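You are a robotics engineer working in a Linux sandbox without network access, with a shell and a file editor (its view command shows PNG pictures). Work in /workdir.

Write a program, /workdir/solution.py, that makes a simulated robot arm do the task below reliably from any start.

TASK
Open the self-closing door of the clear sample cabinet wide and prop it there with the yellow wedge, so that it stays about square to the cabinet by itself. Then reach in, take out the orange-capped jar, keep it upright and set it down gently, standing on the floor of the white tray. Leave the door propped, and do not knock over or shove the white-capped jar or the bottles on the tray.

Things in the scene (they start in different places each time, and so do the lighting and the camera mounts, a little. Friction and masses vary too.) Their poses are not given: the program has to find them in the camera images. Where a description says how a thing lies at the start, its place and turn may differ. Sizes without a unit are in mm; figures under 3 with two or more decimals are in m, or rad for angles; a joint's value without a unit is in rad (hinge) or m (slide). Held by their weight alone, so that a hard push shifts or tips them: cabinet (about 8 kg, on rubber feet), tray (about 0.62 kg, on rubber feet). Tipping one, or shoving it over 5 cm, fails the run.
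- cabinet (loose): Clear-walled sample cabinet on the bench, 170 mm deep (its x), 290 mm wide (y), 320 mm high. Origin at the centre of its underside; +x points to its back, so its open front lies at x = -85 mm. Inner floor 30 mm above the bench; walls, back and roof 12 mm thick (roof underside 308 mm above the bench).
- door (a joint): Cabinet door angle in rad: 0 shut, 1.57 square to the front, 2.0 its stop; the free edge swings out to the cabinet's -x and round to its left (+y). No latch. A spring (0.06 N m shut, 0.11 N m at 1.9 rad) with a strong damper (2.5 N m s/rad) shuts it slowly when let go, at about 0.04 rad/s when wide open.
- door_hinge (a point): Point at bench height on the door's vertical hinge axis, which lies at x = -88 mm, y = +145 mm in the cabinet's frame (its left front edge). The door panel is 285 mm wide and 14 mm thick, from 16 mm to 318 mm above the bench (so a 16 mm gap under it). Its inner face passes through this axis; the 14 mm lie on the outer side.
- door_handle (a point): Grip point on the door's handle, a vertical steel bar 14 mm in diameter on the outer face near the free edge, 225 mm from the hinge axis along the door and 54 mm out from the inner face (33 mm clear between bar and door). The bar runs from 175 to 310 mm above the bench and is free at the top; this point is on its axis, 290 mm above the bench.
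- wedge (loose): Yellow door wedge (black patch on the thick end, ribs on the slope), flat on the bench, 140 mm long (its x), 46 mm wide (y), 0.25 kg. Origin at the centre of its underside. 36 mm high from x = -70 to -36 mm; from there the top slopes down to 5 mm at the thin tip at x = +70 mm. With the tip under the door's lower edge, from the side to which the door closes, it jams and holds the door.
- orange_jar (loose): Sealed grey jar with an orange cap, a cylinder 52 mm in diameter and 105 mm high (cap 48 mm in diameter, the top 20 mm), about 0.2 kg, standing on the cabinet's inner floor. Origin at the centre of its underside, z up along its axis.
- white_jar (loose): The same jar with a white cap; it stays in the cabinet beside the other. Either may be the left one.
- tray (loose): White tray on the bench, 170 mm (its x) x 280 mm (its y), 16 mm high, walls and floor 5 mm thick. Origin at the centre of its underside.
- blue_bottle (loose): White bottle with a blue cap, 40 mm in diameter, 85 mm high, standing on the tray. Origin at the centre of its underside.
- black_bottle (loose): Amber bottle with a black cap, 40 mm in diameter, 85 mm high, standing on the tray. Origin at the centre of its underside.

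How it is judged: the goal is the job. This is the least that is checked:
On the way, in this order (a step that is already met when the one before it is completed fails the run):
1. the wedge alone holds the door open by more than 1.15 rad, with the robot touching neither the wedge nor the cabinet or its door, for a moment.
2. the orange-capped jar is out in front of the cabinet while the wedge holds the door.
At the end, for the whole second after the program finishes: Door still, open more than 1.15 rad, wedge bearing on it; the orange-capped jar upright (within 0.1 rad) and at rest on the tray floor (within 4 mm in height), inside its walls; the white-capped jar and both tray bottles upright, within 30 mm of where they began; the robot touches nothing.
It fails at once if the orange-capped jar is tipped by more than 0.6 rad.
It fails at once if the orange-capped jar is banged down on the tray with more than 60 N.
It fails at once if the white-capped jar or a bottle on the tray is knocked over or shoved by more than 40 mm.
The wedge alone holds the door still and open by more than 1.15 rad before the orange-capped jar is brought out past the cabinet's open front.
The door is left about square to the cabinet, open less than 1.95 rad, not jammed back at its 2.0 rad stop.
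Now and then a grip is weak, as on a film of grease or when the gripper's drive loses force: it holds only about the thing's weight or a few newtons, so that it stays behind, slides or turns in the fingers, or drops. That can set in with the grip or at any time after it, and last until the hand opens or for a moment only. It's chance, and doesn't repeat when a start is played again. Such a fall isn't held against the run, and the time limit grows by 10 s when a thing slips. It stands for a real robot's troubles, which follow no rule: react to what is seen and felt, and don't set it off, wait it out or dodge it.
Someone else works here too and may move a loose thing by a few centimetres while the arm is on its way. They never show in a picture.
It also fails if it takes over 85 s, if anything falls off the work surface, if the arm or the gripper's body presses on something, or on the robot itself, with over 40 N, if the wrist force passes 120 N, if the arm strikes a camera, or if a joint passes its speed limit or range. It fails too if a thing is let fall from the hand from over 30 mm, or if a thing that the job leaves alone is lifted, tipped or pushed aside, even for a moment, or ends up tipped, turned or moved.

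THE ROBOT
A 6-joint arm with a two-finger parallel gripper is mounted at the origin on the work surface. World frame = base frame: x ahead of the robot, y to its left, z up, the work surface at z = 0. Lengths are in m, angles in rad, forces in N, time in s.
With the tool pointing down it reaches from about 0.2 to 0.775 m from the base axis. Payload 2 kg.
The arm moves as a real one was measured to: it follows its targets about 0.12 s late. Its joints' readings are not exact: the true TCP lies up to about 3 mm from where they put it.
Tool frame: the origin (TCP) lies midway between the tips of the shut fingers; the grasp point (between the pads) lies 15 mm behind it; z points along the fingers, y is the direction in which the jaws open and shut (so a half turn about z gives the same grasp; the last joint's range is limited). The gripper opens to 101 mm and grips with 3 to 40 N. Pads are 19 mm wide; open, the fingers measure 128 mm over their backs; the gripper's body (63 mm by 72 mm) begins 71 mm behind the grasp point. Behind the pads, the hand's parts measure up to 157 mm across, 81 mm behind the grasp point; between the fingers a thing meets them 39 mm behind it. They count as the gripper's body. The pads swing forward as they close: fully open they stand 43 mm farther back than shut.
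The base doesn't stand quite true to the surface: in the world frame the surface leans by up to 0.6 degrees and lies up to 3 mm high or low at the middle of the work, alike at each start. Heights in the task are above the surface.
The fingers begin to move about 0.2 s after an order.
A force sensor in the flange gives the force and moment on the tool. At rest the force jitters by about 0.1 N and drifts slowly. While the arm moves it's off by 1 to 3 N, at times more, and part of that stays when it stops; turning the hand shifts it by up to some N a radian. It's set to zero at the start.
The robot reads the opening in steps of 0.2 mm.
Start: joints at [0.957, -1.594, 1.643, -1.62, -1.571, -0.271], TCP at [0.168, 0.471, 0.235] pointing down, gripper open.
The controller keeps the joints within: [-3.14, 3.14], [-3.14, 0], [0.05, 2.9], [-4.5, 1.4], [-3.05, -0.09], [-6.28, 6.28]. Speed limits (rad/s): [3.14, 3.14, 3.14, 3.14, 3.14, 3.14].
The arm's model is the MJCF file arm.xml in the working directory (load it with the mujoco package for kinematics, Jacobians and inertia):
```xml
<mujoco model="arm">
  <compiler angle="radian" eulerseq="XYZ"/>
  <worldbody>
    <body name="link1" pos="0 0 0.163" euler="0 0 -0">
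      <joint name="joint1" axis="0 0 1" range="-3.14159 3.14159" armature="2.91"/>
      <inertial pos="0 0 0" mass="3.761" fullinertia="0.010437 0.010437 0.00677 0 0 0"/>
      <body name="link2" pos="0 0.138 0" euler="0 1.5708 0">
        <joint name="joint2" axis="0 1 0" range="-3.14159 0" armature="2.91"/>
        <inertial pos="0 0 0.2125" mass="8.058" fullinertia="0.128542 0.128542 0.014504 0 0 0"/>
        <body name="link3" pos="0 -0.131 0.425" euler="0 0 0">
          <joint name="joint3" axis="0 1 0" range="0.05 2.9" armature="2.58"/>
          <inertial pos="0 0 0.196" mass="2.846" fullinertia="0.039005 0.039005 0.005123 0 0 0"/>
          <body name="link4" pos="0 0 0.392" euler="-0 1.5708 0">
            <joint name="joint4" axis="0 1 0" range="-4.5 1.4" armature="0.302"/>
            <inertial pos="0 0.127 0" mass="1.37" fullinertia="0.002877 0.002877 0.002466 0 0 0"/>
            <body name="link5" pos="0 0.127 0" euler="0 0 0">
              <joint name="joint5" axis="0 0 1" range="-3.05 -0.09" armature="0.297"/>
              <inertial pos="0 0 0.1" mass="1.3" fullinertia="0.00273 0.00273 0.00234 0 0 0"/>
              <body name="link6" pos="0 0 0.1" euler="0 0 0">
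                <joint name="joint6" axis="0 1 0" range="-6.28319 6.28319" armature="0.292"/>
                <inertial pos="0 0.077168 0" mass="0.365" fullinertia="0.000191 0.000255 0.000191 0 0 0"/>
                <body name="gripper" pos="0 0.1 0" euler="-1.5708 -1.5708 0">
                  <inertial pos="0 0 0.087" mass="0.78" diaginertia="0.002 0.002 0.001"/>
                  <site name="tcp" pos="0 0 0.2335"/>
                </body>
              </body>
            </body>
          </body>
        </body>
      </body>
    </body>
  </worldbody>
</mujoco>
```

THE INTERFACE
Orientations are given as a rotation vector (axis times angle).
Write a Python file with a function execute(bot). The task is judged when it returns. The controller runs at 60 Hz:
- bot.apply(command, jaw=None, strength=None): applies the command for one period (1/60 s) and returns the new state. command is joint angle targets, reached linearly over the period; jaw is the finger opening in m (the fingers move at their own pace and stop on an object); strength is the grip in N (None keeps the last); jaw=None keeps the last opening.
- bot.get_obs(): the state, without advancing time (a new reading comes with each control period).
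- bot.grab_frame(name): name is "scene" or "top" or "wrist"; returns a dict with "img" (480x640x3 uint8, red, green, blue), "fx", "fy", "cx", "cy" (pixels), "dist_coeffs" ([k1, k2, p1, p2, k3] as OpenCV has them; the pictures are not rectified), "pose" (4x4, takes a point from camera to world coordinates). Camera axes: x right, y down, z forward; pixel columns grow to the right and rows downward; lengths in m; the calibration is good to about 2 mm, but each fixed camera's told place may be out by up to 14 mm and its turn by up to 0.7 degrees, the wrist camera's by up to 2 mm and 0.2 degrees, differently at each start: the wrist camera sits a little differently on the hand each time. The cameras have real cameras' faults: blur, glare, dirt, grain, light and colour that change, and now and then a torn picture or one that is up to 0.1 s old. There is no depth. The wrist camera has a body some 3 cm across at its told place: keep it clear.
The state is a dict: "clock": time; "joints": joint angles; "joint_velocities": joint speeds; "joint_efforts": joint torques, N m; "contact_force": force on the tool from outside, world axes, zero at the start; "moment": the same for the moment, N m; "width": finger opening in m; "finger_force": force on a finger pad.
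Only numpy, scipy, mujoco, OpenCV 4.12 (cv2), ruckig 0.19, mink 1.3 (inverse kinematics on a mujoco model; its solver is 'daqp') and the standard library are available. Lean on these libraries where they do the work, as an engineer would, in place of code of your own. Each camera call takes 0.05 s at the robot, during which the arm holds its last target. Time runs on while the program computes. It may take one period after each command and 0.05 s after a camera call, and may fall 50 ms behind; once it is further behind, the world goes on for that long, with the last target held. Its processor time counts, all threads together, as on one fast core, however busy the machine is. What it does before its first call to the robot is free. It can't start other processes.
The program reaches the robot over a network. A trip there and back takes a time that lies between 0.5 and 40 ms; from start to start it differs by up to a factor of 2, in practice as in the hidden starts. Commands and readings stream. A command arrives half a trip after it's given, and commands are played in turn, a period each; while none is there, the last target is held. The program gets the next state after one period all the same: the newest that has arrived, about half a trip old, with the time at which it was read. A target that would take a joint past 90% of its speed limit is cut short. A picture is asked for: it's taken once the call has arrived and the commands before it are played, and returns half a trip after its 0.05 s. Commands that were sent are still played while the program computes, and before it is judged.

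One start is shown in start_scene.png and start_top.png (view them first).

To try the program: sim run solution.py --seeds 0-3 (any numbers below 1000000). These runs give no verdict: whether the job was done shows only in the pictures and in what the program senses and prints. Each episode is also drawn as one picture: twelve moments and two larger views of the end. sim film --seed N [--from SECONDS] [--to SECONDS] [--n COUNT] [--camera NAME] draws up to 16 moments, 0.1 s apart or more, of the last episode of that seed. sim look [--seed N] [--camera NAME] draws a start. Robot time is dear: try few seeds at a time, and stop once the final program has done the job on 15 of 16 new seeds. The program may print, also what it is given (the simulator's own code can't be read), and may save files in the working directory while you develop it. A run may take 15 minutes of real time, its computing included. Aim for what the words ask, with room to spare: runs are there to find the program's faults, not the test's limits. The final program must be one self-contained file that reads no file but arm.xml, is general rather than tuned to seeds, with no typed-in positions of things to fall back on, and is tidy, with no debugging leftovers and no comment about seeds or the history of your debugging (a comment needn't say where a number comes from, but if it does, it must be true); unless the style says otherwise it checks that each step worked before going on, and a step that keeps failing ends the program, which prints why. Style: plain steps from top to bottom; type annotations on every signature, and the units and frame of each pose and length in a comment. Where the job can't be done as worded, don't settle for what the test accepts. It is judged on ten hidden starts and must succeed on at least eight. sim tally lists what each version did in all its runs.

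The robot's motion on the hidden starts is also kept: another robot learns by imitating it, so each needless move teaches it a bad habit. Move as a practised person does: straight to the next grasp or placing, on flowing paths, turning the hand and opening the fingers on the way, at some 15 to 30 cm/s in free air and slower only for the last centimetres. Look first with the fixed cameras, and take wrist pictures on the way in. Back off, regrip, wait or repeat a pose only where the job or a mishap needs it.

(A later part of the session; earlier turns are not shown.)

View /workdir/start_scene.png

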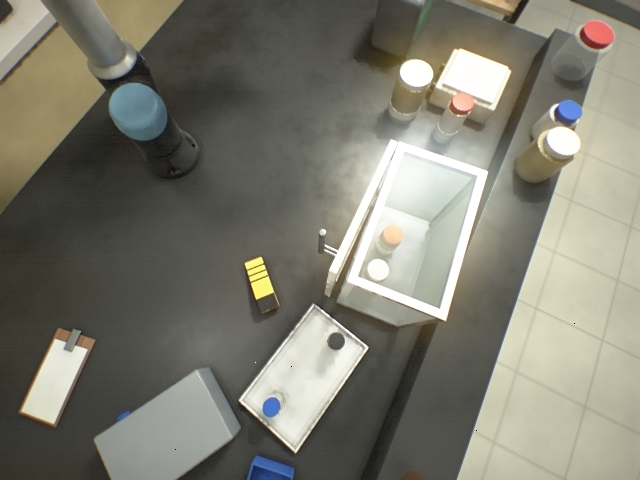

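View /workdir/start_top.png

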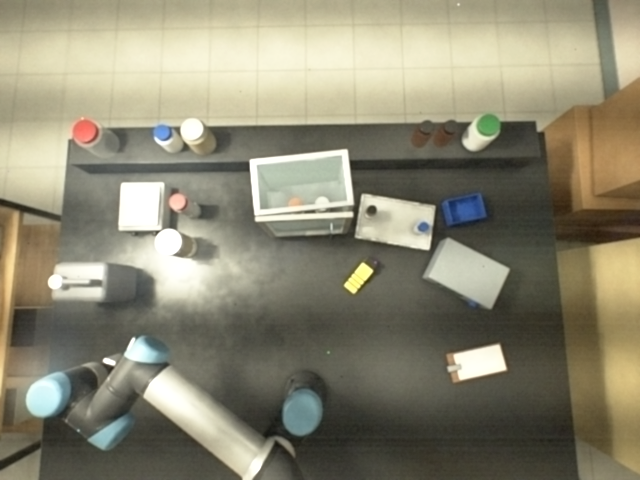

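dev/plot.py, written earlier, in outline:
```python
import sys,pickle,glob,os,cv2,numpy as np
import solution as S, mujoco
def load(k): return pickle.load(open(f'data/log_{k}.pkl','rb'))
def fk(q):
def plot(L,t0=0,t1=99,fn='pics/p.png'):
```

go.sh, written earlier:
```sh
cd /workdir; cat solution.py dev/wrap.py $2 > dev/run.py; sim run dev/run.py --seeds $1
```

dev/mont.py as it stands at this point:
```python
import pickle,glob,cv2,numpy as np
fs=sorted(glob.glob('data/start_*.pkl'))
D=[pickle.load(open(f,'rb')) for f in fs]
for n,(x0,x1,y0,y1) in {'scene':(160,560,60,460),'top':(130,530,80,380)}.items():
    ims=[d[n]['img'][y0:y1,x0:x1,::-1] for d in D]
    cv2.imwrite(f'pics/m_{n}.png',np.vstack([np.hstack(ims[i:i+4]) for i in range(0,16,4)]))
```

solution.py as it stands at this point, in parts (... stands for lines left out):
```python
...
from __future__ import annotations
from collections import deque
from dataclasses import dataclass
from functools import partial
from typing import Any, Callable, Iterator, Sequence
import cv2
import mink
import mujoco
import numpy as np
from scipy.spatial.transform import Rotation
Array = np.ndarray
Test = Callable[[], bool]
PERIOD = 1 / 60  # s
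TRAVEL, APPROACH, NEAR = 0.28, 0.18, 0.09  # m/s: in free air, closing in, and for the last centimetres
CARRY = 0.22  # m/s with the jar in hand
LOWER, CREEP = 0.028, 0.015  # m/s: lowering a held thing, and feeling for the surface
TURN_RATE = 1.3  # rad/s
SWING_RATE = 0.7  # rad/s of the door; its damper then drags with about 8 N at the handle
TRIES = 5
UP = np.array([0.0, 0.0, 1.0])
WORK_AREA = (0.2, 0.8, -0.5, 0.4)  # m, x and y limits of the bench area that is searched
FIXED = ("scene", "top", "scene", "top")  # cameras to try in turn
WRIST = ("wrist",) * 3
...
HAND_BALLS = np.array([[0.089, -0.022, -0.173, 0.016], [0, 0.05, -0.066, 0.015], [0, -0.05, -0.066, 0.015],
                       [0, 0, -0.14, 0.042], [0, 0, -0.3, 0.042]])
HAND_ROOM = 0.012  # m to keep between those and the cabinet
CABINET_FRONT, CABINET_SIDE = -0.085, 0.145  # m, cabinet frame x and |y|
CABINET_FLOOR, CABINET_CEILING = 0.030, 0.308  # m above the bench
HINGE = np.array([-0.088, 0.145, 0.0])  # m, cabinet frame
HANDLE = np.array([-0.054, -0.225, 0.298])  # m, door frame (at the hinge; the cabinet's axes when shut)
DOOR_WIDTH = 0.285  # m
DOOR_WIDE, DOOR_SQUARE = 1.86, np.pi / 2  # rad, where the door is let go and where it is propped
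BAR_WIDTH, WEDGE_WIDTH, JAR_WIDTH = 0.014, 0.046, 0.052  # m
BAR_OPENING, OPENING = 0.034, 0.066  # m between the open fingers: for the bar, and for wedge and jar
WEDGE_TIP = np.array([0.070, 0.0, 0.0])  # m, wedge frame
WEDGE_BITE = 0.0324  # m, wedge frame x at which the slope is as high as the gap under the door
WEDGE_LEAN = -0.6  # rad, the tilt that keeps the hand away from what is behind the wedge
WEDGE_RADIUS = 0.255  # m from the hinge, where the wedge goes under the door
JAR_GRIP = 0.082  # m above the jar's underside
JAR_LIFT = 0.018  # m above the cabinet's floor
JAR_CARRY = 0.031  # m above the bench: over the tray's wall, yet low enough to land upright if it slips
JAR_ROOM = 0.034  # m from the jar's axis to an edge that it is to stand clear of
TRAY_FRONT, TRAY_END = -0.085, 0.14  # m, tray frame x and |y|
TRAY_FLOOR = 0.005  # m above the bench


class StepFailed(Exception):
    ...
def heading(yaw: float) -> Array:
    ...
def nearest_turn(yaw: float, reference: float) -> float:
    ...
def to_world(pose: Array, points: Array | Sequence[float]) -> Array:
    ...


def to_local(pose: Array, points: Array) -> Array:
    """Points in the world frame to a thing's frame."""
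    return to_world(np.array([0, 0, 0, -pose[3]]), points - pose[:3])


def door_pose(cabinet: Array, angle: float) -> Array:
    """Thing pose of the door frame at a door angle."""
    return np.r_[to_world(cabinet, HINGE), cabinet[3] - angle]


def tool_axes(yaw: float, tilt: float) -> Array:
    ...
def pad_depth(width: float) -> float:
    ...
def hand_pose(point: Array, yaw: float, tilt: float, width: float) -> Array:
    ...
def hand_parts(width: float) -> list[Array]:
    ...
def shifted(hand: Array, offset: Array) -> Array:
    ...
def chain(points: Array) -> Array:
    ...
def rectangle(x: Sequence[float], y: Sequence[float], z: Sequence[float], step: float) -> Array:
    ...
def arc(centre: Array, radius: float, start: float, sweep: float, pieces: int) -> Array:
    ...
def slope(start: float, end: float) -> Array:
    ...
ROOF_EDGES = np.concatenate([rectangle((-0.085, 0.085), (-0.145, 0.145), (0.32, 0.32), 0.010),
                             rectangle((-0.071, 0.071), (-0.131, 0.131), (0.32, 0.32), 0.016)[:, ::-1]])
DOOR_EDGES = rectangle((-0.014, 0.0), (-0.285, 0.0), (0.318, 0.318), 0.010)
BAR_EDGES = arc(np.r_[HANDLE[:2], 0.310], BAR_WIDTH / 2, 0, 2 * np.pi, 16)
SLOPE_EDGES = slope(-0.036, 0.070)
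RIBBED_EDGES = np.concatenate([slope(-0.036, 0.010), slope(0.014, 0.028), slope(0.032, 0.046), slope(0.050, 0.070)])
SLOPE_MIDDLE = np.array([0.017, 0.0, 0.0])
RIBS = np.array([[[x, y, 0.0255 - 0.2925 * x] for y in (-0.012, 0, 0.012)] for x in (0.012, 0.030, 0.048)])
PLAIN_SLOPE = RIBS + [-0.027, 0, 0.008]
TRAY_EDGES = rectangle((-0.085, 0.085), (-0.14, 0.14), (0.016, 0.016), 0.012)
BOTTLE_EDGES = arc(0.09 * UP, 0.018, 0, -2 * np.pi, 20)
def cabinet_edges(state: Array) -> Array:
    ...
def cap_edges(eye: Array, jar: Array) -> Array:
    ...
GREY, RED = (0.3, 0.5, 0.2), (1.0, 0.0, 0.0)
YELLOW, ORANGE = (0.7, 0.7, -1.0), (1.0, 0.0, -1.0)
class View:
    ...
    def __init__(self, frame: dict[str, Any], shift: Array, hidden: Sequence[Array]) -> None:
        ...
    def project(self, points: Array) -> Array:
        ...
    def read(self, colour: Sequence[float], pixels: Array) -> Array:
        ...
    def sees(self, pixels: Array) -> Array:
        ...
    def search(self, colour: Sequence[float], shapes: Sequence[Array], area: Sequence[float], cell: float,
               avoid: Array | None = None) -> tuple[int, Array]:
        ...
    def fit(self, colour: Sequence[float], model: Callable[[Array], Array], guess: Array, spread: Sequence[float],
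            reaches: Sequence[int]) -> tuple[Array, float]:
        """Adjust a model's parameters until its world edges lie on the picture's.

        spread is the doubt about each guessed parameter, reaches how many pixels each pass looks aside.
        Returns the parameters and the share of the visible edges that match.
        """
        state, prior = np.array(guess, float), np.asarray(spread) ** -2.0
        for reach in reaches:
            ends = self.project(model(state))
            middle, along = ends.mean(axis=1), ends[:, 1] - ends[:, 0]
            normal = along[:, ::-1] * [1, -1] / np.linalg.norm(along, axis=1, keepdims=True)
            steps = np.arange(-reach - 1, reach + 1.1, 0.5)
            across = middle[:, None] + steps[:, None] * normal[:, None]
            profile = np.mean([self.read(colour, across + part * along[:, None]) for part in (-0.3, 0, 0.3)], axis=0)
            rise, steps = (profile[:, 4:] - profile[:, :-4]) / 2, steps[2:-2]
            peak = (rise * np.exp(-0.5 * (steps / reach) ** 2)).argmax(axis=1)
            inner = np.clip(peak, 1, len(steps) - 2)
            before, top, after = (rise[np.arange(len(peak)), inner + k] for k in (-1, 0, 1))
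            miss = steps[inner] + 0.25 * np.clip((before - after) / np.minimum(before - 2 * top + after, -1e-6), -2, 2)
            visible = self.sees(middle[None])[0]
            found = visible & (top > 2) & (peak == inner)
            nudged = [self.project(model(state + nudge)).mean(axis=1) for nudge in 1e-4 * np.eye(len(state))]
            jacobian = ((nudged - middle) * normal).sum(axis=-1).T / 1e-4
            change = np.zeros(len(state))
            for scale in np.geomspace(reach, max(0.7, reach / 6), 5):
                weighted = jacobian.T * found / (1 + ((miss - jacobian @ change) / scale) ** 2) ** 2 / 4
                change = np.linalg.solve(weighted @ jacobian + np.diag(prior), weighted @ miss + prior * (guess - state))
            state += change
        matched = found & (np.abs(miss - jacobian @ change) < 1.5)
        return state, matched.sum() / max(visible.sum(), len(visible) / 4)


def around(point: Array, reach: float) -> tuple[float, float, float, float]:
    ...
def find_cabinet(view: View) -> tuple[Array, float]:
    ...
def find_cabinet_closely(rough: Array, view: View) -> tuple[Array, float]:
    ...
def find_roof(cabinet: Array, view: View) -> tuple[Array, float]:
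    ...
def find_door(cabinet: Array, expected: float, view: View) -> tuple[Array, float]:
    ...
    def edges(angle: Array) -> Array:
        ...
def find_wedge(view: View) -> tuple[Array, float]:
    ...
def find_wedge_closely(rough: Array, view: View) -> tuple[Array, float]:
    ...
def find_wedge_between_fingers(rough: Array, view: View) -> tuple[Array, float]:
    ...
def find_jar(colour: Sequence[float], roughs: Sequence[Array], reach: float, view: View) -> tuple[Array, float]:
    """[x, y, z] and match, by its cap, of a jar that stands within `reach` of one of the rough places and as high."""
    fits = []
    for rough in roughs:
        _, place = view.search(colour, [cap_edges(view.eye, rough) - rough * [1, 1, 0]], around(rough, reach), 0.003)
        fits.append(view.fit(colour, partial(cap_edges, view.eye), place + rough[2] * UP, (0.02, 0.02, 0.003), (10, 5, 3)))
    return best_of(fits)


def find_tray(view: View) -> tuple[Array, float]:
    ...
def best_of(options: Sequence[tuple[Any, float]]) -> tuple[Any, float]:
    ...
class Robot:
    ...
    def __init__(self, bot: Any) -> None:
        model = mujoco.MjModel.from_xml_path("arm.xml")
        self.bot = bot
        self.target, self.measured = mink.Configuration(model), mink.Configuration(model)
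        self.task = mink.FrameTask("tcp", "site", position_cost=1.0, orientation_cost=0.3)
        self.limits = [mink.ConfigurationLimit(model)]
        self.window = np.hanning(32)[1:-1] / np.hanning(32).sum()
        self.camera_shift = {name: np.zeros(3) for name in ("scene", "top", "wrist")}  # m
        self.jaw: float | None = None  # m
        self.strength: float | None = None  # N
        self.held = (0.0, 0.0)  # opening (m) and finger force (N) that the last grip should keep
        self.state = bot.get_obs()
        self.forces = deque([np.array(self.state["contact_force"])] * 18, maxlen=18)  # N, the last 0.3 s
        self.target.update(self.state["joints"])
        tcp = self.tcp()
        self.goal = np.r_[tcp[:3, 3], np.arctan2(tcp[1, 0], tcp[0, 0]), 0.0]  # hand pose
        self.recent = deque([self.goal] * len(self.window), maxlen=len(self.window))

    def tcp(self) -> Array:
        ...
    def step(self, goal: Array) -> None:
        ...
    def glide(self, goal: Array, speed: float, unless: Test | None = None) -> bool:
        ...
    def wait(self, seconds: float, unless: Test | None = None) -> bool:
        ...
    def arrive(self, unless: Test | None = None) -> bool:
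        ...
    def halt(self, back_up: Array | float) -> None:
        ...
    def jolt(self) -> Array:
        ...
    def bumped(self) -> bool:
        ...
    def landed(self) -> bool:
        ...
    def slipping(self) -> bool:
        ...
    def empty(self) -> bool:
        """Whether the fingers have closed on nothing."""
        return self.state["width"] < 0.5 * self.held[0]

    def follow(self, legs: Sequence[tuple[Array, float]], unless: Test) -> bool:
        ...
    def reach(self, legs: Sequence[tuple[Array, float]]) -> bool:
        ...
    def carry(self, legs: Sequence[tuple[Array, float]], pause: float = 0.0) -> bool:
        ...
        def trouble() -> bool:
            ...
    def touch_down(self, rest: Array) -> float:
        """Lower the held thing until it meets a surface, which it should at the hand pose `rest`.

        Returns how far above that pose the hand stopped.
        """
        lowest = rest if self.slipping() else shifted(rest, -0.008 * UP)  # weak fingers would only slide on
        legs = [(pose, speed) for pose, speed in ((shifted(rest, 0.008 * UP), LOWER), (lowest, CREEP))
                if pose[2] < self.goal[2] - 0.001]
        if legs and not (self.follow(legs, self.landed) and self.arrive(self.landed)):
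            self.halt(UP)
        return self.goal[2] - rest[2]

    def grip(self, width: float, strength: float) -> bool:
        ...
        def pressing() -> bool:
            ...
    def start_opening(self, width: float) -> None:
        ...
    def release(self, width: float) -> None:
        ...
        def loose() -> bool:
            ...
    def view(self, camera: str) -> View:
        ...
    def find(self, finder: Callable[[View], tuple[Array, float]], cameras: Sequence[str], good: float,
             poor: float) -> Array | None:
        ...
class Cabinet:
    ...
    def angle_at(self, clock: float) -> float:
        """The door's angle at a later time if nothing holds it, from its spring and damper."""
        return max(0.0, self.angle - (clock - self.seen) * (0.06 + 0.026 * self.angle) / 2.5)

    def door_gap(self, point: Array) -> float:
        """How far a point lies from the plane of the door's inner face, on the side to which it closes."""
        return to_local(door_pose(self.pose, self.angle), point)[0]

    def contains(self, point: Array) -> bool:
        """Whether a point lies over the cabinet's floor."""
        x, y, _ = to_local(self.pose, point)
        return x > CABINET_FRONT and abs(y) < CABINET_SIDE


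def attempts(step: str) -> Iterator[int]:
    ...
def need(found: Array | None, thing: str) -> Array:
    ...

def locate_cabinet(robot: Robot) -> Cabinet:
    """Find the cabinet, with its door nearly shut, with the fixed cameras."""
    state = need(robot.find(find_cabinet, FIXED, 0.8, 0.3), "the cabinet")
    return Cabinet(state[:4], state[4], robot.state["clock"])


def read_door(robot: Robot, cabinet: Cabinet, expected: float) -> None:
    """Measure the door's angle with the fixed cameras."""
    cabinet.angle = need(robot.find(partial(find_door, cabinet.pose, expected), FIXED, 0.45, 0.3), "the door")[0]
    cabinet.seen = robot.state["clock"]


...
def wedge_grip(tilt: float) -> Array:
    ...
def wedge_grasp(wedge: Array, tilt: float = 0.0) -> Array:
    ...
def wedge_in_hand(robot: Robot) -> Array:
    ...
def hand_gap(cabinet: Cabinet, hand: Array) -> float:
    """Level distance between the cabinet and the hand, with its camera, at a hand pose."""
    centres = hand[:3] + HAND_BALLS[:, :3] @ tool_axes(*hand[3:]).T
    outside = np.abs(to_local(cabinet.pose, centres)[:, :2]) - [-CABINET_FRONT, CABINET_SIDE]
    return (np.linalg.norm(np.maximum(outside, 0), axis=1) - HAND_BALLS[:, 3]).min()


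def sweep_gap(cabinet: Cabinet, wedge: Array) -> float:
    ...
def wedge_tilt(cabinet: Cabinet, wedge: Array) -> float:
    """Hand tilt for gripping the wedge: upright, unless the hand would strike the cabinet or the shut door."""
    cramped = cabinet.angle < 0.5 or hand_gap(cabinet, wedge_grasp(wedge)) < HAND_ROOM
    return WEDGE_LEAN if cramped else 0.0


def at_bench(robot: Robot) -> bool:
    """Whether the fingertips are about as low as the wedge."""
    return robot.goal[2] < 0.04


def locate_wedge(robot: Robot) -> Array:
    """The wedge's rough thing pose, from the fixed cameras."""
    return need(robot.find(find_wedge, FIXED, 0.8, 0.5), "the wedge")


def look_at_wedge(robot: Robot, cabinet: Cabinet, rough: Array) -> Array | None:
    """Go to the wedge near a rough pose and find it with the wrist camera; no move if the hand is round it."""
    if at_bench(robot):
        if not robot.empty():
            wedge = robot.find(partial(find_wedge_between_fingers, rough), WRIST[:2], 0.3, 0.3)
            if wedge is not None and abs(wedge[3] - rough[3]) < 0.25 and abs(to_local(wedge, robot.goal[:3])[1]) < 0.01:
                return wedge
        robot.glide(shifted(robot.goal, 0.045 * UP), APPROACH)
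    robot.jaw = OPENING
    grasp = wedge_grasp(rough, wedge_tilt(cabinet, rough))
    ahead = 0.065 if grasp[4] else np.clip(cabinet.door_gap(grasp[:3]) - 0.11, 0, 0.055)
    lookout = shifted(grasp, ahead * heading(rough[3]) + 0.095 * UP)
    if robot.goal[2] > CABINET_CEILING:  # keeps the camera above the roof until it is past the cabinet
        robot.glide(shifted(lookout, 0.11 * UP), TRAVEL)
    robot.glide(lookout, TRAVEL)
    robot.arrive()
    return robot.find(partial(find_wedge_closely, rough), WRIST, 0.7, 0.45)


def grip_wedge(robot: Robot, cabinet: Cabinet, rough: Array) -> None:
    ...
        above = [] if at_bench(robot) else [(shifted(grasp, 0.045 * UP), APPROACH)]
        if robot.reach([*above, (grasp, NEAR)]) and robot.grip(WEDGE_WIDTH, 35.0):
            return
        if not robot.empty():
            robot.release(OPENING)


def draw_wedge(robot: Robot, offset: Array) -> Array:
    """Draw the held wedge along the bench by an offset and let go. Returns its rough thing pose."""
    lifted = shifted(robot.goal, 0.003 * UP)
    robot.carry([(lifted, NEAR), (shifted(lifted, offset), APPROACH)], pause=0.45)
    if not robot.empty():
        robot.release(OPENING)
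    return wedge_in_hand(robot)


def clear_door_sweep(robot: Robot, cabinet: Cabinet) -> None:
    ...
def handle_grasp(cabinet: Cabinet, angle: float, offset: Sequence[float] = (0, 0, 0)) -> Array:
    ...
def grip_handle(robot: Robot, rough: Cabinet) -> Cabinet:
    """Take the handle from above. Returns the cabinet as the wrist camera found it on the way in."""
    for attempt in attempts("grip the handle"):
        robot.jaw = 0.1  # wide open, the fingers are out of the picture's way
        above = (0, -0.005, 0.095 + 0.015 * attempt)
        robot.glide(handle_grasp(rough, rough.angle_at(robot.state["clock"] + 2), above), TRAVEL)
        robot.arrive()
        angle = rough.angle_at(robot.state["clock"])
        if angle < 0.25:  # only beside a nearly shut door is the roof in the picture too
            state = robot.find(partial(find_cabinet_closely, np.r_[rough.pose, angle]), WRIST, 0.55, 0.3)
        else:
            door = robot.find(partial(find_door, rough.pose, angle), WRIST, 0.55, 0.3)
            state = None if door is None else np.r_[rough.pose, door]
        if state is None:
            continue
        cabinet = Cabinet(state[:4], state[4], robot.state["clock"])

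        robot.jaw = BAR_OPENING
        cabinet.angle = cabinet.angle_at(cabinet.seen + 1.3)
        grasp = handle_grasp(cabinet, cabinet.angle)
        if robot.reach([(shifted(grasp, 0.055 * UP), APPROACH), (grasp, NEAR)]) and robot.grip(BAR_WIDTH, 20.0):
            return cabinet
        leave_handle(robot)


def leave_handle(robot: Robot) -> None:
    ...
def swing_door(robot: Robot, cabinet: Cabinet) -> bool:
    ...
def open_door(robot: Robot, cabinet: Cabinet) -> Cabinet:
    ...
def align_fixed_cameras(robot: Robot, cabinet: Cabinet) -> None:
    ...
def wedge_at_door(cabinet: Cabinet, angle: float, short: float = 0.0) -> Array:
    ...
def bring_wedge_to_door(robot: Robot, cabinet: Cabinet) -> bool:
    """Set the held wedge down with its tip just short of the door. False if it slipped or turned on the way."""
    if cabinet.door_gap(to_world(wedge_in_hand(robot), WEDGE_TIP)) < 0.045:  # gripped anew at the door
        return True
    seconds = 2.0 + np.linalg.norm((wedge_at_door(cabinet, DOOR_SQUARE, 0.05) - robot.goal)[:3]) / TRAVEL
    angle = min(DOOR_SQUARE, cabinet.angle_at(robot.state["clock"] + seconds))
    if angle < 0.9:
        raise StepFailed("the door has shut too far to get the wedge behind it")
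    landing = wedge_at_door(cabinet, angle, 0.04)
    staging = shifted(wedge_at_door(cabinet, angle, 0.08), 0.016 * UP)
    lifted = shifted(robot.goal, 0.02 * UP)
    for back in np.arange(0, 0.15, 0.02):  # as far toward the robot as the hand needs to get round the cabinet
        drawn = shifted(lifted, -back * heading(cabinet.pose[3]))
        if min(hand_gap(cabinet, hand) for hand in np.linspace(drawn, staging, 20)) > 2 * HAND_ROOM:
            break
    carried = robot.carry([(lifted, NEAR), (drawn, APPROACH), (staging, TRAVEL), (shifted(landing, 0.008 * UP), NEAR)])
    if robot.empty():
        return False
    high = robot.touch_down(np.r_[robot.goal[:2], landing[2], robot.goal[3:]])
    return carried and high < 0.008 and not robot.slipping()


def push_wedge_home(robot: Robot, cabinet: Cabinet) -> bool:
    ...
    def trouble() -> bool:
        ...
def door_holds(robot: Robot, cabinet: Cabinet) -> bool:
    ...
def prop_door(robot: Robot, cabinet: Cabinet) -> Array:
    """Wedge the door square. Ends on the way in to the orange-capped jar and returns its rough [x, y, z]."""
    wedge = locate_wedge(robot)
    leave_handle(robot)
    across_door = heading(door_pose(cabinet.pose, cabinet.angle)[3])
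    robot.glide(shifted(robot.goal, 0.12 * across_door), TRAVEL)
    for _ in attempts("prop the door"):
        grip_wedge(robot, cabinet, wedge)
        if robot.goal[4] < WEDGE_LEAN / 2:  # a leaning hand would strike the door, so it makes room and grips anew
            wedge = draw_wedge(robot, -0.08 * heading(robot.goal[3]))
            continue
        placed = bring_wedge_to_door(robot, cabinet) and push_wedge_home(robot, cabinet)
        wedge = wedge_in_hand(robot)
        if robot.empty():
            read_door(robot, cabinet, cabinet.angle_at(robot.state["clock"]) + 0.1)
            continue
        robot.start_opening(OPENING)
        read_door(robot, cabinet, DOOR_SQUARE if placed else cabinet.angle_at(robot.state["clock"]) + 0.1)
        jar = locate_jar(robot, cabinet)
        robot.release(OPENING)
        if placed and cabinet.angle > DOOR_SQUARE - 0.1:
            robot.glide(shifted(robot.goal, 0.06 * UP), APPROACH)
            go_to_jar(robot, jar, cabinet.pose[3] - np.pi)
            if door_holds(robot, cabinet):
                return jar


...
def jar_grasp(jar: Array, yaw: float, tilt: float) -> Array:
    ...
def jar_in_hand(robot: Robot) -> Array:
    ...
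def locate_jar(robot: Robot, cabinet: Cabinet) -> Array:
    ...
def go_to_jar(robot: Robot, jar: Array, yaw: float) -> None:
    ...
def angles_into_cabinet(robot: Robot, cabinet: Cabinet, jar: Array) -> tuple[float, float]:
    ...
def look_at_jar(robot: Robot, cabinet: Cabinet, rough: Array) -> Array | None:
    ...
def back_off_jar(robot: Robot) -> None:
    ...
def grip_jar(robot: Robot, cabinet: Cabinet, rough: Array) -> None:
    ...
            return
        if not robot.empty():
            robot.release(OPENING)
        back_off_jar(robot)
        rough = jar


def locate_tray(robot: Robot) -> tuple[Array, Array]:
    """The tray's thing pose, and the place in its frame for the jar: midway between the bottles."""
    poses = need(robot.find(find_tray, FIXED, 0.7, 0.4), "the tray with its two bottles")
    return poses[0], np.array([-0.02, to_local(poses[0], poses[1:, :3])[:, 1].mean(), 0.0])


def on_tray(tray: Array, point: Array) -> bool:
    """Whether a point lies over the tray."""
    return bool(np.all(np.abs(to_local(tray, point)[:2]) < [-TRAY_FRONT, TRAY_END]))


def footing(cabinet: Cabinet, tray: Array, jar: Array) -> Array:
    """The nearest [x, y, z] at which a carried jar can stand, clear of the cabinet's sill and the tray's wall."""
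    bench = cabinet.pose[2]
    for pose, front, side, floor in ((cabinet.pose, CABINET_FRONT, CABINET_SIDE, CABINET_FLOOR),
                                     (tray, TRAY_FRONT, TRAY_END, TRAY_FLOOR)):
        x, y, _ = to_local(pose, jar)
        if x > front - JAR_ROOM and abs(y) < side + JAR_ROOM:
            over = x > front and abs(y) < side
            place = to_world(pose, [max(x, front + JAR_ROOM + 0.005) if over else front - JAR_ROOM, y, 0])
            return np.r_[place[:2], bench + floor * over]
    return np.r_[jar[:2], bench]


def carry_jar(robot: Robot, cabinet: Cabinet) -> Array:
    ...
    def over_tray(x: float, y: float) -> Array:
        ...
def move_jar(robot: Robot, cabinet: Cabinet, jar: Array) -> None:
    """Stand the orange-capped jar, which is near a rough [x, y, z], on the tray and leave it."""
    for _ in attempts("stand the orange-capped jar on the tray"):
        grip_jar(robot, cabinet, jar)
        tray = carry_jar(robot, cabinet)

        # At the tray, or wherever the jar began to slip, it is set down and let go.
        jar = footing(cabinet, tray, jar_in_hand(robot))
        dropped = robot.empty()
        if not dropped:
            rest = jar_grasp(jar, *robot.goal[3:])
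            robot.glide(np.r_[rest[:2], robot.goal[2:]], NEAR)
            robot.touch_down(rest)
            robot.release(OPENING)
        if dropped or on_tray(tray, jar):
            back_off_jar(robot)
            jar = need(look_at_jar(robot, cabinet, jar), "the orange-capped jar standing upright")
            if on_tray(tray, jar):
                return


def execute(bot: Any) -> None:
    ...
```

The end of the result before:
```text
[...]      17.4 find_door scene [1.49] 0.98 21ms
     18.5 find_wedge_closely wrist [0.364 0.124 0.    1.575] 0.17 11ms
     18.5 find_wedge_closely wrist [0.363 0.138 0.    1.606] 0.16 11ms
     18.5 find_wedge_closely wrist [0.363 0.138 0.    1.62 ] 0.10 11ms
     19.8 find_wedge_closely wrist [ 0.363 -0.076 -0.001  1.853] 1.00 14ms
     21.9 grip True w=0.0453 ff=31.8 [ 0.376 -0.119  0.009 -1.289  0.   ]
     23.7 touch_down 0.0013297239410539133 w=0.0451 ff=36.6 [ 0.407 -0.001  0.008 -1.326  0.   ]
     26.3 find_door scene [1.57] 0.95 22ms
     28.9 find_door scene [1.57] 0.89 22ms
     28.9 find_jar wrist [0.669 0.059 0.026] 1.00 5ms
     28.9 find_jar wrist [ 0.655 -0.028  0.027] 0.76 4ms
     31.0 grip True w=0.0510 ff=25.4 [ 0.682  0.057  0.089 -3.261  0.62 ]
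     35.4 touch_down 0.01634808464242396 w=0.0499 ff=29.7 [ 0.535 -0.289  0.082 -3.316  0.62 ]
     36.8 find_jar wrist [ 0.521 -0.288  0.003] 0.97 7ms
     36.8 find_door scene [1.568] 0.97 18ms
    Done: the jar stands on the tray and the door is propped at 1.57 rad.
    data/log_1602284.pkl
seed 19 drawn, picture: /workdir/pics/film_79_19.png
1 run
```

```bash
cd /workdir; cat > dev/selfc.py <<'E'
import sys;sys.path.insert(0,'dev')
from plot import *
np.set_printoptions(precision=3,suppress=True)
class B:
    q=np.array([0.957,-1.594,1.643,-1.62,-1.571,-0.271])
    def get_obs(s): return dict(joints=s.q,contact_force=np.zeros(3),clock=0,width=.06,finger_force=0)
    def apply(s,q,*a): s.q=np.array(q); return s.get_obs()
def selfgap(q):
    d.qpos[:]=q;mujoco.mj_kinematics(m,d);X=d.xpos;ax5=(X[6]-X[5])/.1
    W=np.r_[np.linspace(X[6],X[5]-.02*ax5,6),np.linspace(X[5],X[4],6)]
    up=np.r_[np.linspace(X[2],X[2]+d.xmat[2].reshape(3,3)[:,2]*.425,14),np.linspace([0,0,0],X[1],5),np.linspace(X[1],X[2],5)]
    return np.linalg.norm(W[:,None]-up,axis=-1).min()-.102, np.hypot(*X[6][:2]), X[6][2]
if __name__=='__main__':
  r=S.Robot(B()); r.glide(np.array([.5,0,.1,0,0]),1)
  for p in ([.474,-.028,.009,-.109,-.6],[.44,-.024,.012,-.109,-.6],[.424,-.022,.012,-.109,-.6],[.41,-.02,.012,-.109,-.6],[.445,-.03,.01,-.285,-.6],[.43,-.085,.01,-.668,-.6],[.424,-.022,.012,-.109,-.4],[.39,-.022,.012,-.109,-.4]):
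    r.glide(np.array(p),1);r.arrive();print(p,np.array(selfgap(r.state['joints'])),r.state['joints'])
  for k in (1467311,1426484,1358355,1355230):
    G=np.array([(*selfgap(s[3]['joints']),s[3]['clock']) for s in load(k)['states'][::3]]);print(k,G[G[:,0].argmin()])
E
python dev/selfc.py
```

View /workdir/pics/film_78_18.png

```text
[0.474, -0.028, 0.009, -0.109, -0.6] [0.049 0.287 0.284] [-0.512 -1.554  2.699 -3.277 -1.347 -0.338]
[0.44, -0.024, 0.012, -0.109, -0.6] [0.017 0.253 0.287] [-0.572 -1.681  2.787 -3.226 -1.316 -0.391]
[0.424, -0.022, 0.012, -0.109, -0.6] [0.001 0.237 0.287] [-0.608 -1.75   2.828 -3.19  -1.297 -0.423]
[0.41, -0.02, 0.012, -0.109, -0.6] [-0.013  0.223  0.287] [-0.643 -1.825  2.864 -3.142 -1.279 -0.454]
[0.445, -0.03, 0.01, -0.285, -0.6] [0.03  0.265 0.285] [-0.443 -1.6    2.755 -3.32  -1.482 -0.131]
[0.43, -0.085, 0.01, -0.668, -0.6] [0.047 0.284 0.285] [-0.38  -1.557  2.705 -3.3   -1.732  0.24 ]
[0.424, -0.022, 0.012, -0.109, -0.4] [0.069 0.295 0.319] [-0.498 -1.777  2.634 -2.8   -1.422 -0.361]
[0.39, -0.022, 0.012, -0.109, -0.4] [0.042 0.261 0.319] [-0.569 -1.919  2.71  -2.724 -1.397 -0.428]
1467311 [ 0.035  0.219  0.357 25.158]
1426484 [ 0.055  0.25   0.358 25.017]
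1358355 [0.044 0.281 0.284 6.167]
1355230 [ 0.03   0.265  0.285 14.808]
```

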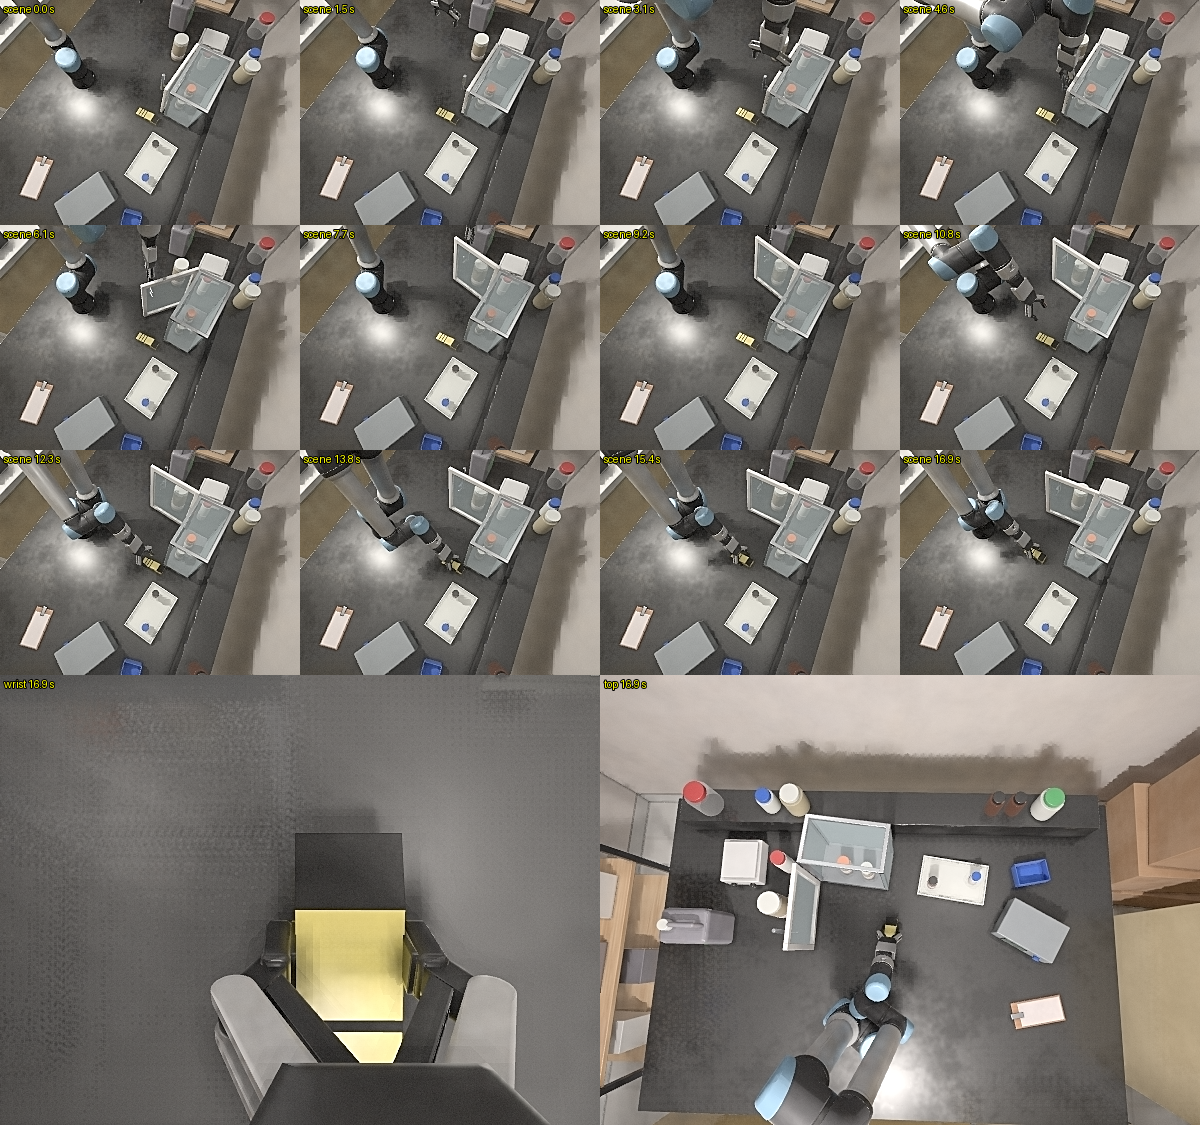

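```bash
cd /workdir; cat > dev/edit10.py <<'E'
exec(open('dev/ed.py').read())
rep("WEDGE_LEAN = -0.6 ","WEDGE_LEAN = -0.45 ")
rep("TRIES = 5\n","ELBOW_LIMIT = 2.77  # rad; folded further, the arm can bring its wrist against its shoulder\nTRIES = 5\n")
rep('''        self.bot = bot
''','''        model.joint("joint3").range[1] = ELBOW_LIMIT
        self.bot = bot
''')
rep('return self.state["width"] < 0.5 * self.held[0]','return self.state["width"] < self.held[0] - 0.008')
rep('''        lowest = rest if''','''        def done() -> bool:
            return self.landed() or self.empty()

        lowest = rest if''')
rep("self.follow(legs, self.landed) and self.arrive(self.landed)","self.follow(legs, done) and self.arrive(done)")
rep('''        dropped = robot.empty()
        if not dropped:
            rest = jar_grasp(jar, *robot.goal[3:])
            robot.glide(np.r_[rest[:2], robot.goal[2:]], NEAR)
            robot.touch_down(rest)
            robot.release(OPENING)
''','''        rest = jar_grasp(jar, *robot.goal[3:])
        if robot.glide(np.r_[rest[:2], robot.goal[2:]], NEAR, robot.empty):
            robot.touch_down(rest)
        dropped = robot.empty()
        if not dropped:
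            robot.release(OPENING)
''')
rep('''    if robot.empty():
        return False
    high =''','''    high =''')
rep('''def door_pose(''','''def box_gaps(pose: Array, half_size: Sequence[float], points: Array) -> Array:
    """Level distances of points from a box round a thing's origin; 0 over it."""
    return np.linalg.norm(np.maximum(np.abs(to_local(pose, points)[..., :2]) - half_size, 0), axis=-1)


def door_pose(''')
rep('''    outside = np.abs(to_local(cabinet.pose, centres)[:, :2]) - [-CABINET_FRONT, CABINET_SIDE]
    return (np.linalg.norm(np.maximum(outside, 0), axis=1) - HAND_BALLS[:, 3]).min()
''','''    return (box_gaps(cabinet.pose, (-CABINET_FRONT, CABINET_SIDE), centres) - HAND_BALLS[:, 3]).min()
''')
between("def on_tray(","def footing(",'''def on_tray(tray: Array, point: Array) -> bool:
    """Whether a point lies over the tray."""
    return box_gaps(tray, (-TRAY_FRONT, TRAY_END), point) == 0


''')
i=s.index("def locate_tray("); j=s.index("def on_tray("); lt=s[i:j]; s=s[:i]+s[j:]
i=s.index("def locate_wedge("); j=s.index("def look_at_wedge("); lw=s[i:j]; s=s[:i]+s[j:]
rep("def read_door(",lw+lt+"def read_door(")
rep('''    def contains(self''','''    def shut(self) -> bool:
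        """Whether the door has yet to be opened."""
        return self.angle < 0.25

    def contains(self''')
rep("cramped = cabinet.angle < 0.5 or","cramped = cabinet.shut() or")
rep("if angle < 0.25:  # only","if rough.shut():  # only")
between("def draw_wedge(","# Step 2",'''def way_to_room(cabinet: Cabinet, tray: Array, wedge: Array) -> Array:
    """The shortest offset that takes the wedge out of a shut door's sweep and to where an upright hand fits."""
    def tray_gap(offset: Array) -> float:
        outline = rectangle((-0.07, 0.07), (-0.035, 0.035), (0, 0), 0.02)[:, 0]  # wedge frame, with the fingers
        return box_gaps(tray, (-TRAY_FRONT, TRAY_END), to_world(wedge, outline) + offset).min()

    tray_room = min(0.03, tray_gap(np.zeros(3)))
    for distance in np.arange(0.03, 0.2, 0.01):
        for turn in (0.0, 0.35, 0.7, 1.05):  # from straight out of the cabinet round toward its right
            offset = -distance * heading(cabinet.pose[3] + turn)
            there = wedge + np.r_[offset, 0]
            if (hand_gap(cabinet, wedge_grasp(there)) > 2 * HAND_ROOM
                    and (sweep_gap(cabinet, there) > 0.03 or not cabinet.shut())
                    and min(tray_gap(part * offset) for part in (0.3, 0.6, 1.0)) >= tray_room):
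                return offset
    raise StepFailed("there is no room to draw the wedge to")


def draw_wedge_clear(robot: Robot, cabinet: Cabinet) -> Array:
    """Draw the held wedge along the bench to where it has room, and let go. Returns its rough thing pose."""
    offset = way_to_room(cabinet, locate_tray(robot)[0], wedge_in_hand(robot))
    lifted = shifted(robot.goal, 0.003 * UP)
    robot.carry([(lifted, NEAR), (shifted(lifted, offset), APPROACH)], pause=0.45)
    if not robot.empty():
        robot.release(OPENING)
    return wedge_in_hand(robot)


def clear_door_sweep(robot: Robot, cabinet: Cabinet) -> None:
    """If the opening door would run into the wedge, draw the wedge out of its way."""
    wedge = locate_wedge(robot)
    if sweep_gap(cabinet, wedge) > 0.01:
        return
    for _ in attempts("get the wedge out of the door's way"):
        grip_wedge(robot, cabinet, wedge)
        seen = look_at_wedge(robot, cabinet, draw_wedge_clear(robot, cabinet))
        wedge = locate_wedge(robot) if seen is None else seen
        if sweep_gap(cabinet, wedge) > 0.01:
            robot.glide(shifted(robot.goal, 0.05 * UP), APPROACH)
            # Up past the handle's top before closing in on it, with part of the turn toward it made on the way.
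            robot.glide(np.r_[robot.goal[:2], HANDLE[2] + 0.03, robot.goal[3] + 0.8, 0.0], TRAVEL)
            return


''')
rep("draw_wedge(robot, -0.08 * heading(robot.goal[3]))","draw_wedge_clear(robot, cabinet)")
rep("ahead = 0.065 if grasp[4]","ahead = 0.06 if grasp[4]")
rep('''                change = np.linalg.solve(weighted @ jacobian + np.diag(prior), weighted @ miss + prior * (guess - state))''','''                pull = weighted @ miss + prior * (guess - state)
                change = np.linalg.solve(weighted @ jacobian + np.diag(prior), pull)''')
rep('''        fits.append(view.fit(colour, partial(cap_edges, view.eye), place + rough[2] * UP, (0.02, 0.02, 0.003), (10, 5, 3)))''','''        guess = place + rough[2] * UP
        fits.append(view.fit(colour, partial(cap_edges, view.eye), guess, (0.02, 0.02, 0.003), (10, 5, 3)))''')
rep("over the tray's wall, yet low enough to land upright if it slips","over the tray's wall, yet with only a short fall if it slips")
save()
E
python dev/edit10.py; awk 'length>120{print FILENAME": "FNR": "$0}' solution.py
python - <<'E'
import sys;sys.path.insert(0,'dev')
from selfc import *
# offline: random wedge poses near the cabinet corner for all recorded cabinets/trays
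rng=np.random.default_rng(0); res=[];fail=0
for f in sorted(glob.glob('data/start_*.pkl')):
    v=S.View(pickle.load(open(f,'rb'))['scene'],np.zeros(3),[]); c=S.find_cabinet(v)[0]; t=S.find_tray(v)[0][0]
    for k in range(60):
        w=np.array([rng.uniform(.4,.55),rng.uniform(-.2,-.02),0,rng.uniform(2.2,3.75)])
        P=S.to_world(w,S.rectangle((-.07,.07),(-.023,.023),(0,0),.01)[:,0])
        if S.box_gaps(c,(.1,.145),P).min()<.03 or S.box_gaps(t,(.085,.14),P).min()<.015: continue
        cab=S.Cabinet(c[:4],1.8,0)
        if S.sweep_gap(cab,w)<.01: cab.angle=0
        if not S.wedge_tilt(cab,w): continue
        try: o=S.way_to_room(cab,t,w)
        except S.StepFailed: fail+=1; continue
        g=S.wedge_grasp(w,S.WEDGE_LEAN); e=S.shifted(g,o); wc=e[:3]-.3335*S.tool_axes(*e[3:])[:,2]
        cam=g[:3]+S.tool_axes(*g[3:])@S.HAND_BALLS[0,:3]
        res.append((np.linalg.norm(o),S.hand_gap(cab,g),np.hypot(*wc[:2]),np.linalg.norm((cam-S.to_world(S.door_pose(c,0.03),S.HANDLE))[:2])-.023 if cab.shut() else 1,S.sweep_gap(cab,w)))
R=np.array(res);print(len(R),fail);print(np.percentile(R,[0,2,10,50,90,100],axis=0)); print(R[R[:,3]<.005][:,4].max())
E
sh dev/go.sh 18,8,17 > dev/out.txt; grep -v "find_roof\|find_jar\|find_door" dev/out.txt; K=$(grep -o 'log_[0-9]*' dev/out.txt | cut -c5-);python dev/clear.py $K
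```

```text
solution.py: 952:             gap = min(gap, np.linalg.norm((points - to_local(cabinet.pose, other))[:, :2], axis=1).min() - JAR_WIDTH / 2)
344 1
[[ 0.03   0.011  0.239 -0.005 -0.129]
 [ 0.03   0.024  0.259  0.003 -0.097]
 [ 0.03   0.065  0.279  0.021 -0.071]
 [ 0.06   0.099  0.324  0.06  -0.012]
 [ 0.11   0.149  0.38   1.     0.028]
 [ 0.17   0.185  0.443  1.     0.065]]
-0.03452884714430654
seed 18: ran (36.78 s, 0.12 s of it while the program computed)
  peaks (forces smoothed over 0.04 s; joint_speed as a share of its limit): {'wrist_N': 19.48, 'joint_speed': 0.54}; upsets: ['wedge was moved 35 mm at 11.0 s']
  printed:
      0.0 find_cabinet scene [ 0.689  0.127 -0.006 -0.117  0.039] 0.95 126ms
      0.0 find_wedge scene [ 0.502 -0.052  0.     3.047] 1.00 19ms
      2.8 find_cabinet_closely wrist [ 0.68   0.128 -0.002 -0.108 -0.   ] 0.76 16ms
      4.8 grip True w=0.0130 ff=18.3 [0.53  0.064 0.28  1.462 0.   ]
      8.0 find_wedge scene [ 0.492 -0.051  0.     3.053] 1.00 23ms
     11.6 find_wedge_closely wrist [ 0.523 -0.035 -0.     3.031] 1.00 14ms
     13.7 grip True w=0.0448 ff=33.2 [ 0.552 -0.038  0.007 -0.11  -0.45 ]
     13.7 find_tray scene [ 0.623 -0.277 -0.    -0.158  0.626 -0.359  0.    -0.     0.606 -0.19   0.    -0.   ] 0.75 35ms
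     15.1 find_wedge_between_fingers wrist [ 0.434 -0.055 -0.     3.032] 0.76 1ms
     16.6 grip True w=0.0451 ff=34.9 [ 0.479 -0.06   0.009 -0.11   0.   ]
     16.7 carry False w=0.0458 ff=10.6 [ 0.479 -0.06   0.01  -0.11   0.   ]
     17.4 touch_down 0.0 w=0.0459 ff=5.6 [ 0.479 -0.06   0.008 -0.11   0.   ]
     17.7 find_wedge_between_fingers wrist [ 0.435 -0.053 -0.     3.027] 0.49 1ms
     18.9 grip True w=0.0451 ff=34.9 [ 0.479 -0.058  0.009 -0.115  0.   ]
     21.4 touch_down 0.0014669529848992183 w=0.0451 ff=36.4 [ 0.376  0.125  0.009 -1.409  0.   ]
     28.3 grip True w=0.0510 ff=25.8 [ 0.686  0.164  0.09  -3.25   0.702]
     28.3 find_tray scene [ 0.623 -0.277  0.    -0.158  0.626 -0.359  0.    -0.     0.606 -0.19   0.    -0.   ] 0.90 35ms
     31.7 find_tray scene [ 0.623 -0.277 -0.    -0.159  0.626 -0.359  0.    -0.     0.606 -0.19   0.    -0.   ] 0.80 31ms
     33.9 touch_down 0.0005746833506591748 w=0.0510 ff=26.0 [ 0.618 -0.275  0.068 -3.301  0.702]
    Done: the jar stands on the tray and the door is propped at 1.57 rad.
    data/log_1722800.pkl
seed 8: ran (36.53 s, 0.12 s of it while the program computed)
  peaks (forces smoothed over 0.04 s; joint_speed as a share of its limit): {'wrist_N': 18.73, 'joint_speed': 0.52}; upsets: ['wedge was moved 16 mm at 2.3 s']
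  printed:
      0.0 find_cabinet scene [ 0.713  0.084 -0.009  0.076  0.017] 0.99 123ms
      0.0 find_wedge scene [ 0.493 -0.031  0.     2.496] 0.97 23ms
      2.9 find_wedge_closely wrist [ 0.487 -0.006 -0.     2.473] 1.00 11ms
      4.9 grip True w=0.0448 ff=32.6 [ 0.51  -0.024  0.007 -0.668 -0.45 ]
      4.9 find_tray scene [ 0.654 -0.327  0.     0.163  0.615 -0.246  0.    -0.     0.639 -0.422 -0.     0.   ] 1.00 35ms
      6.3 find_wedge_between_fingers wrist [ 0.424 -0.067 -0.     2.467] 0.92 3ms
      9.3 find_cabinet_closely wrist [ 0.698  0.088 -0.002  0.072 -0.003] 0.83 14ms
     11.2 grip True w=0.0130 ff=18.0 [ 0.562 -0.002  0.28   1.643  0.   ]
     14.5 find_wedge scene [ 0.423 -0.073  0.     2.492] 1.00 23ms
     17.8 find_wedge_closely wrist [ 0.425 -0.067  0.001  2.469] 1.00 15ms
     19.8 grip True w=0.0451 ff=33.5 [ 0.46  -0.095  0.01  -0.672  0.   ]
     21.8 touch_down 0.00234264420330425 w=0.0451 ff=36.6 [ 0.363  0.076  0.01  -1.434  0.   ]
     27.9 grip True w=0.0510 ff=25.4 [ 0.694  0.12   0.09  -3.12   0.687]
     27.9 find_tray scene [ 0.639 -0.323  0.001  0.166  0.6   -0.241  0.    -0.     0.625 -0.419 -0.     0.   ] 1.00 33ms
     31.5 find_tray scene [ 0.64  -0.323  0.001  0.165  0.625 -0.419 -0.     0.     0.599 -0.24  -0.    -0.   ] 1.00 30ms
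     33.6 touch_down 0.0010587437506479613 w=0.0510 ff=25.8 [ 0.635 -0.326  0.068 -2.977  0.687]
    Done: the jar stands on the tray and the door is propped at 1.56 rad.
    data/log_1718290.pkl
seed 17: ran (33.76 s, 0.25 s of it while the program computed)
  peaks (forces smoothed over 0.04 s; joint_speed as a share of its limit): {'wrist_N': 20.44, 'joint_speed': 0.59}
  printed:
      0.0 find_cabinet scene [ 0.647  0.144  0.002 -0.011  0.034] 0.75 134ms
      0.0 find_cabinet top [ 0.629  0.15   0.    -0.018  0.037] 0.91 129ms
      0.0 find_wedge scene [ 0.497 -0.045  0.     2.876] 1.00 21ms
      2.9 find_cabinet_closely wrist [ 0.641  0.144 -0.    -0.02  -0.   ] 0.78 15ms
      4.8 grip True w=0.0130 ff=18.1 [0.498 0.066 0.282 1.551 0.   ]
      8.1 find_wedge scene [ 0.493 -0.047  0.     2.864] 1.00 19ms
     11.6 find_wedge_closely wrist [ 0.492 -0.047  0.     2.855] 1.00 11ms
     13.7 grip True w=0.0448 ff=32.8 [ 0.52  -0.055  0.008 -0.287 -0.45 ]
     13.7 find_tray scene [ 0.573 -0.302  0.001  0.168  0.598 -0.399 -0.     0.     0.553 -0.211 -0.     0.   ] 0.95 34ms
     14.7 find_wedge_between_fingers wrist [ 0.463 -0.055 -0.     2.855] 0.92 3ms
     16.2 grip True w=0.0451 ff=35.1 [ 0.507 -0.067  0.009 -0.286  0.   ]
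     18.8 touch_down -5.448333845957734e-05 w=0.0451 ff=36.9 [ 0.327  0.128  0.009 -1.388  0.   ]
     25.4 grip True w=0.0510 ff=25.7 [ 0.614  0.086  0.089 -3.161  0.62 ]
     25.4 find_tray scene [ 0.573 -0.302  0.001  0.169  0.598 -0.399 -0.     0.     0.554 -0.211 -0.     0.   ] 0.95 34ms
     28.6 find_tray scene [ 0.573 -0.302  0.001  0.169  0.598 -0.399 -0.     0.     0.554 -0.212  0.     0.   ] 0.95 35ms
     30.9 touch_down -0.0007422524476881631 w=0.0510 ff=26.0 [ 0.567 -0.307  0.067 -2.972  0.62 ]
    Done: the jar stands on the tray and the door is propped at 1.56 rad.
    data/log_1716217.pkl
seed 8 drawn, picture: /workdir/pics/film_82_8.png
seed 17 drawn, picture: /workdir/pics/film_82_17.png
seed 18 drawn, picture: /workdir/pics/film_82_18.png
3 run
1722800 cam-cab 6@12 scenecam 290@3 body-cab 29@29 wrist-cab 73@19 self 88@15 elbow 321@15 cam-door 115@28 body-door 37@24 wrist-door 39@24
1718290 cam-cab 88@5 scenecam 255@9 body-cab 28@28 wrist-cab 89@28 self 96@6 elbow 343@6 cam-door 107@27 body-door 34@24 wrist-door 36@24
1716217 cam-cab 27@14 scenecam 347@3 body-cab 35@26 wrist-cab 43@16 self 91@27 elbow 333@27 cam-door 135@8 body-door 33@22 wrist-door 36@21
```

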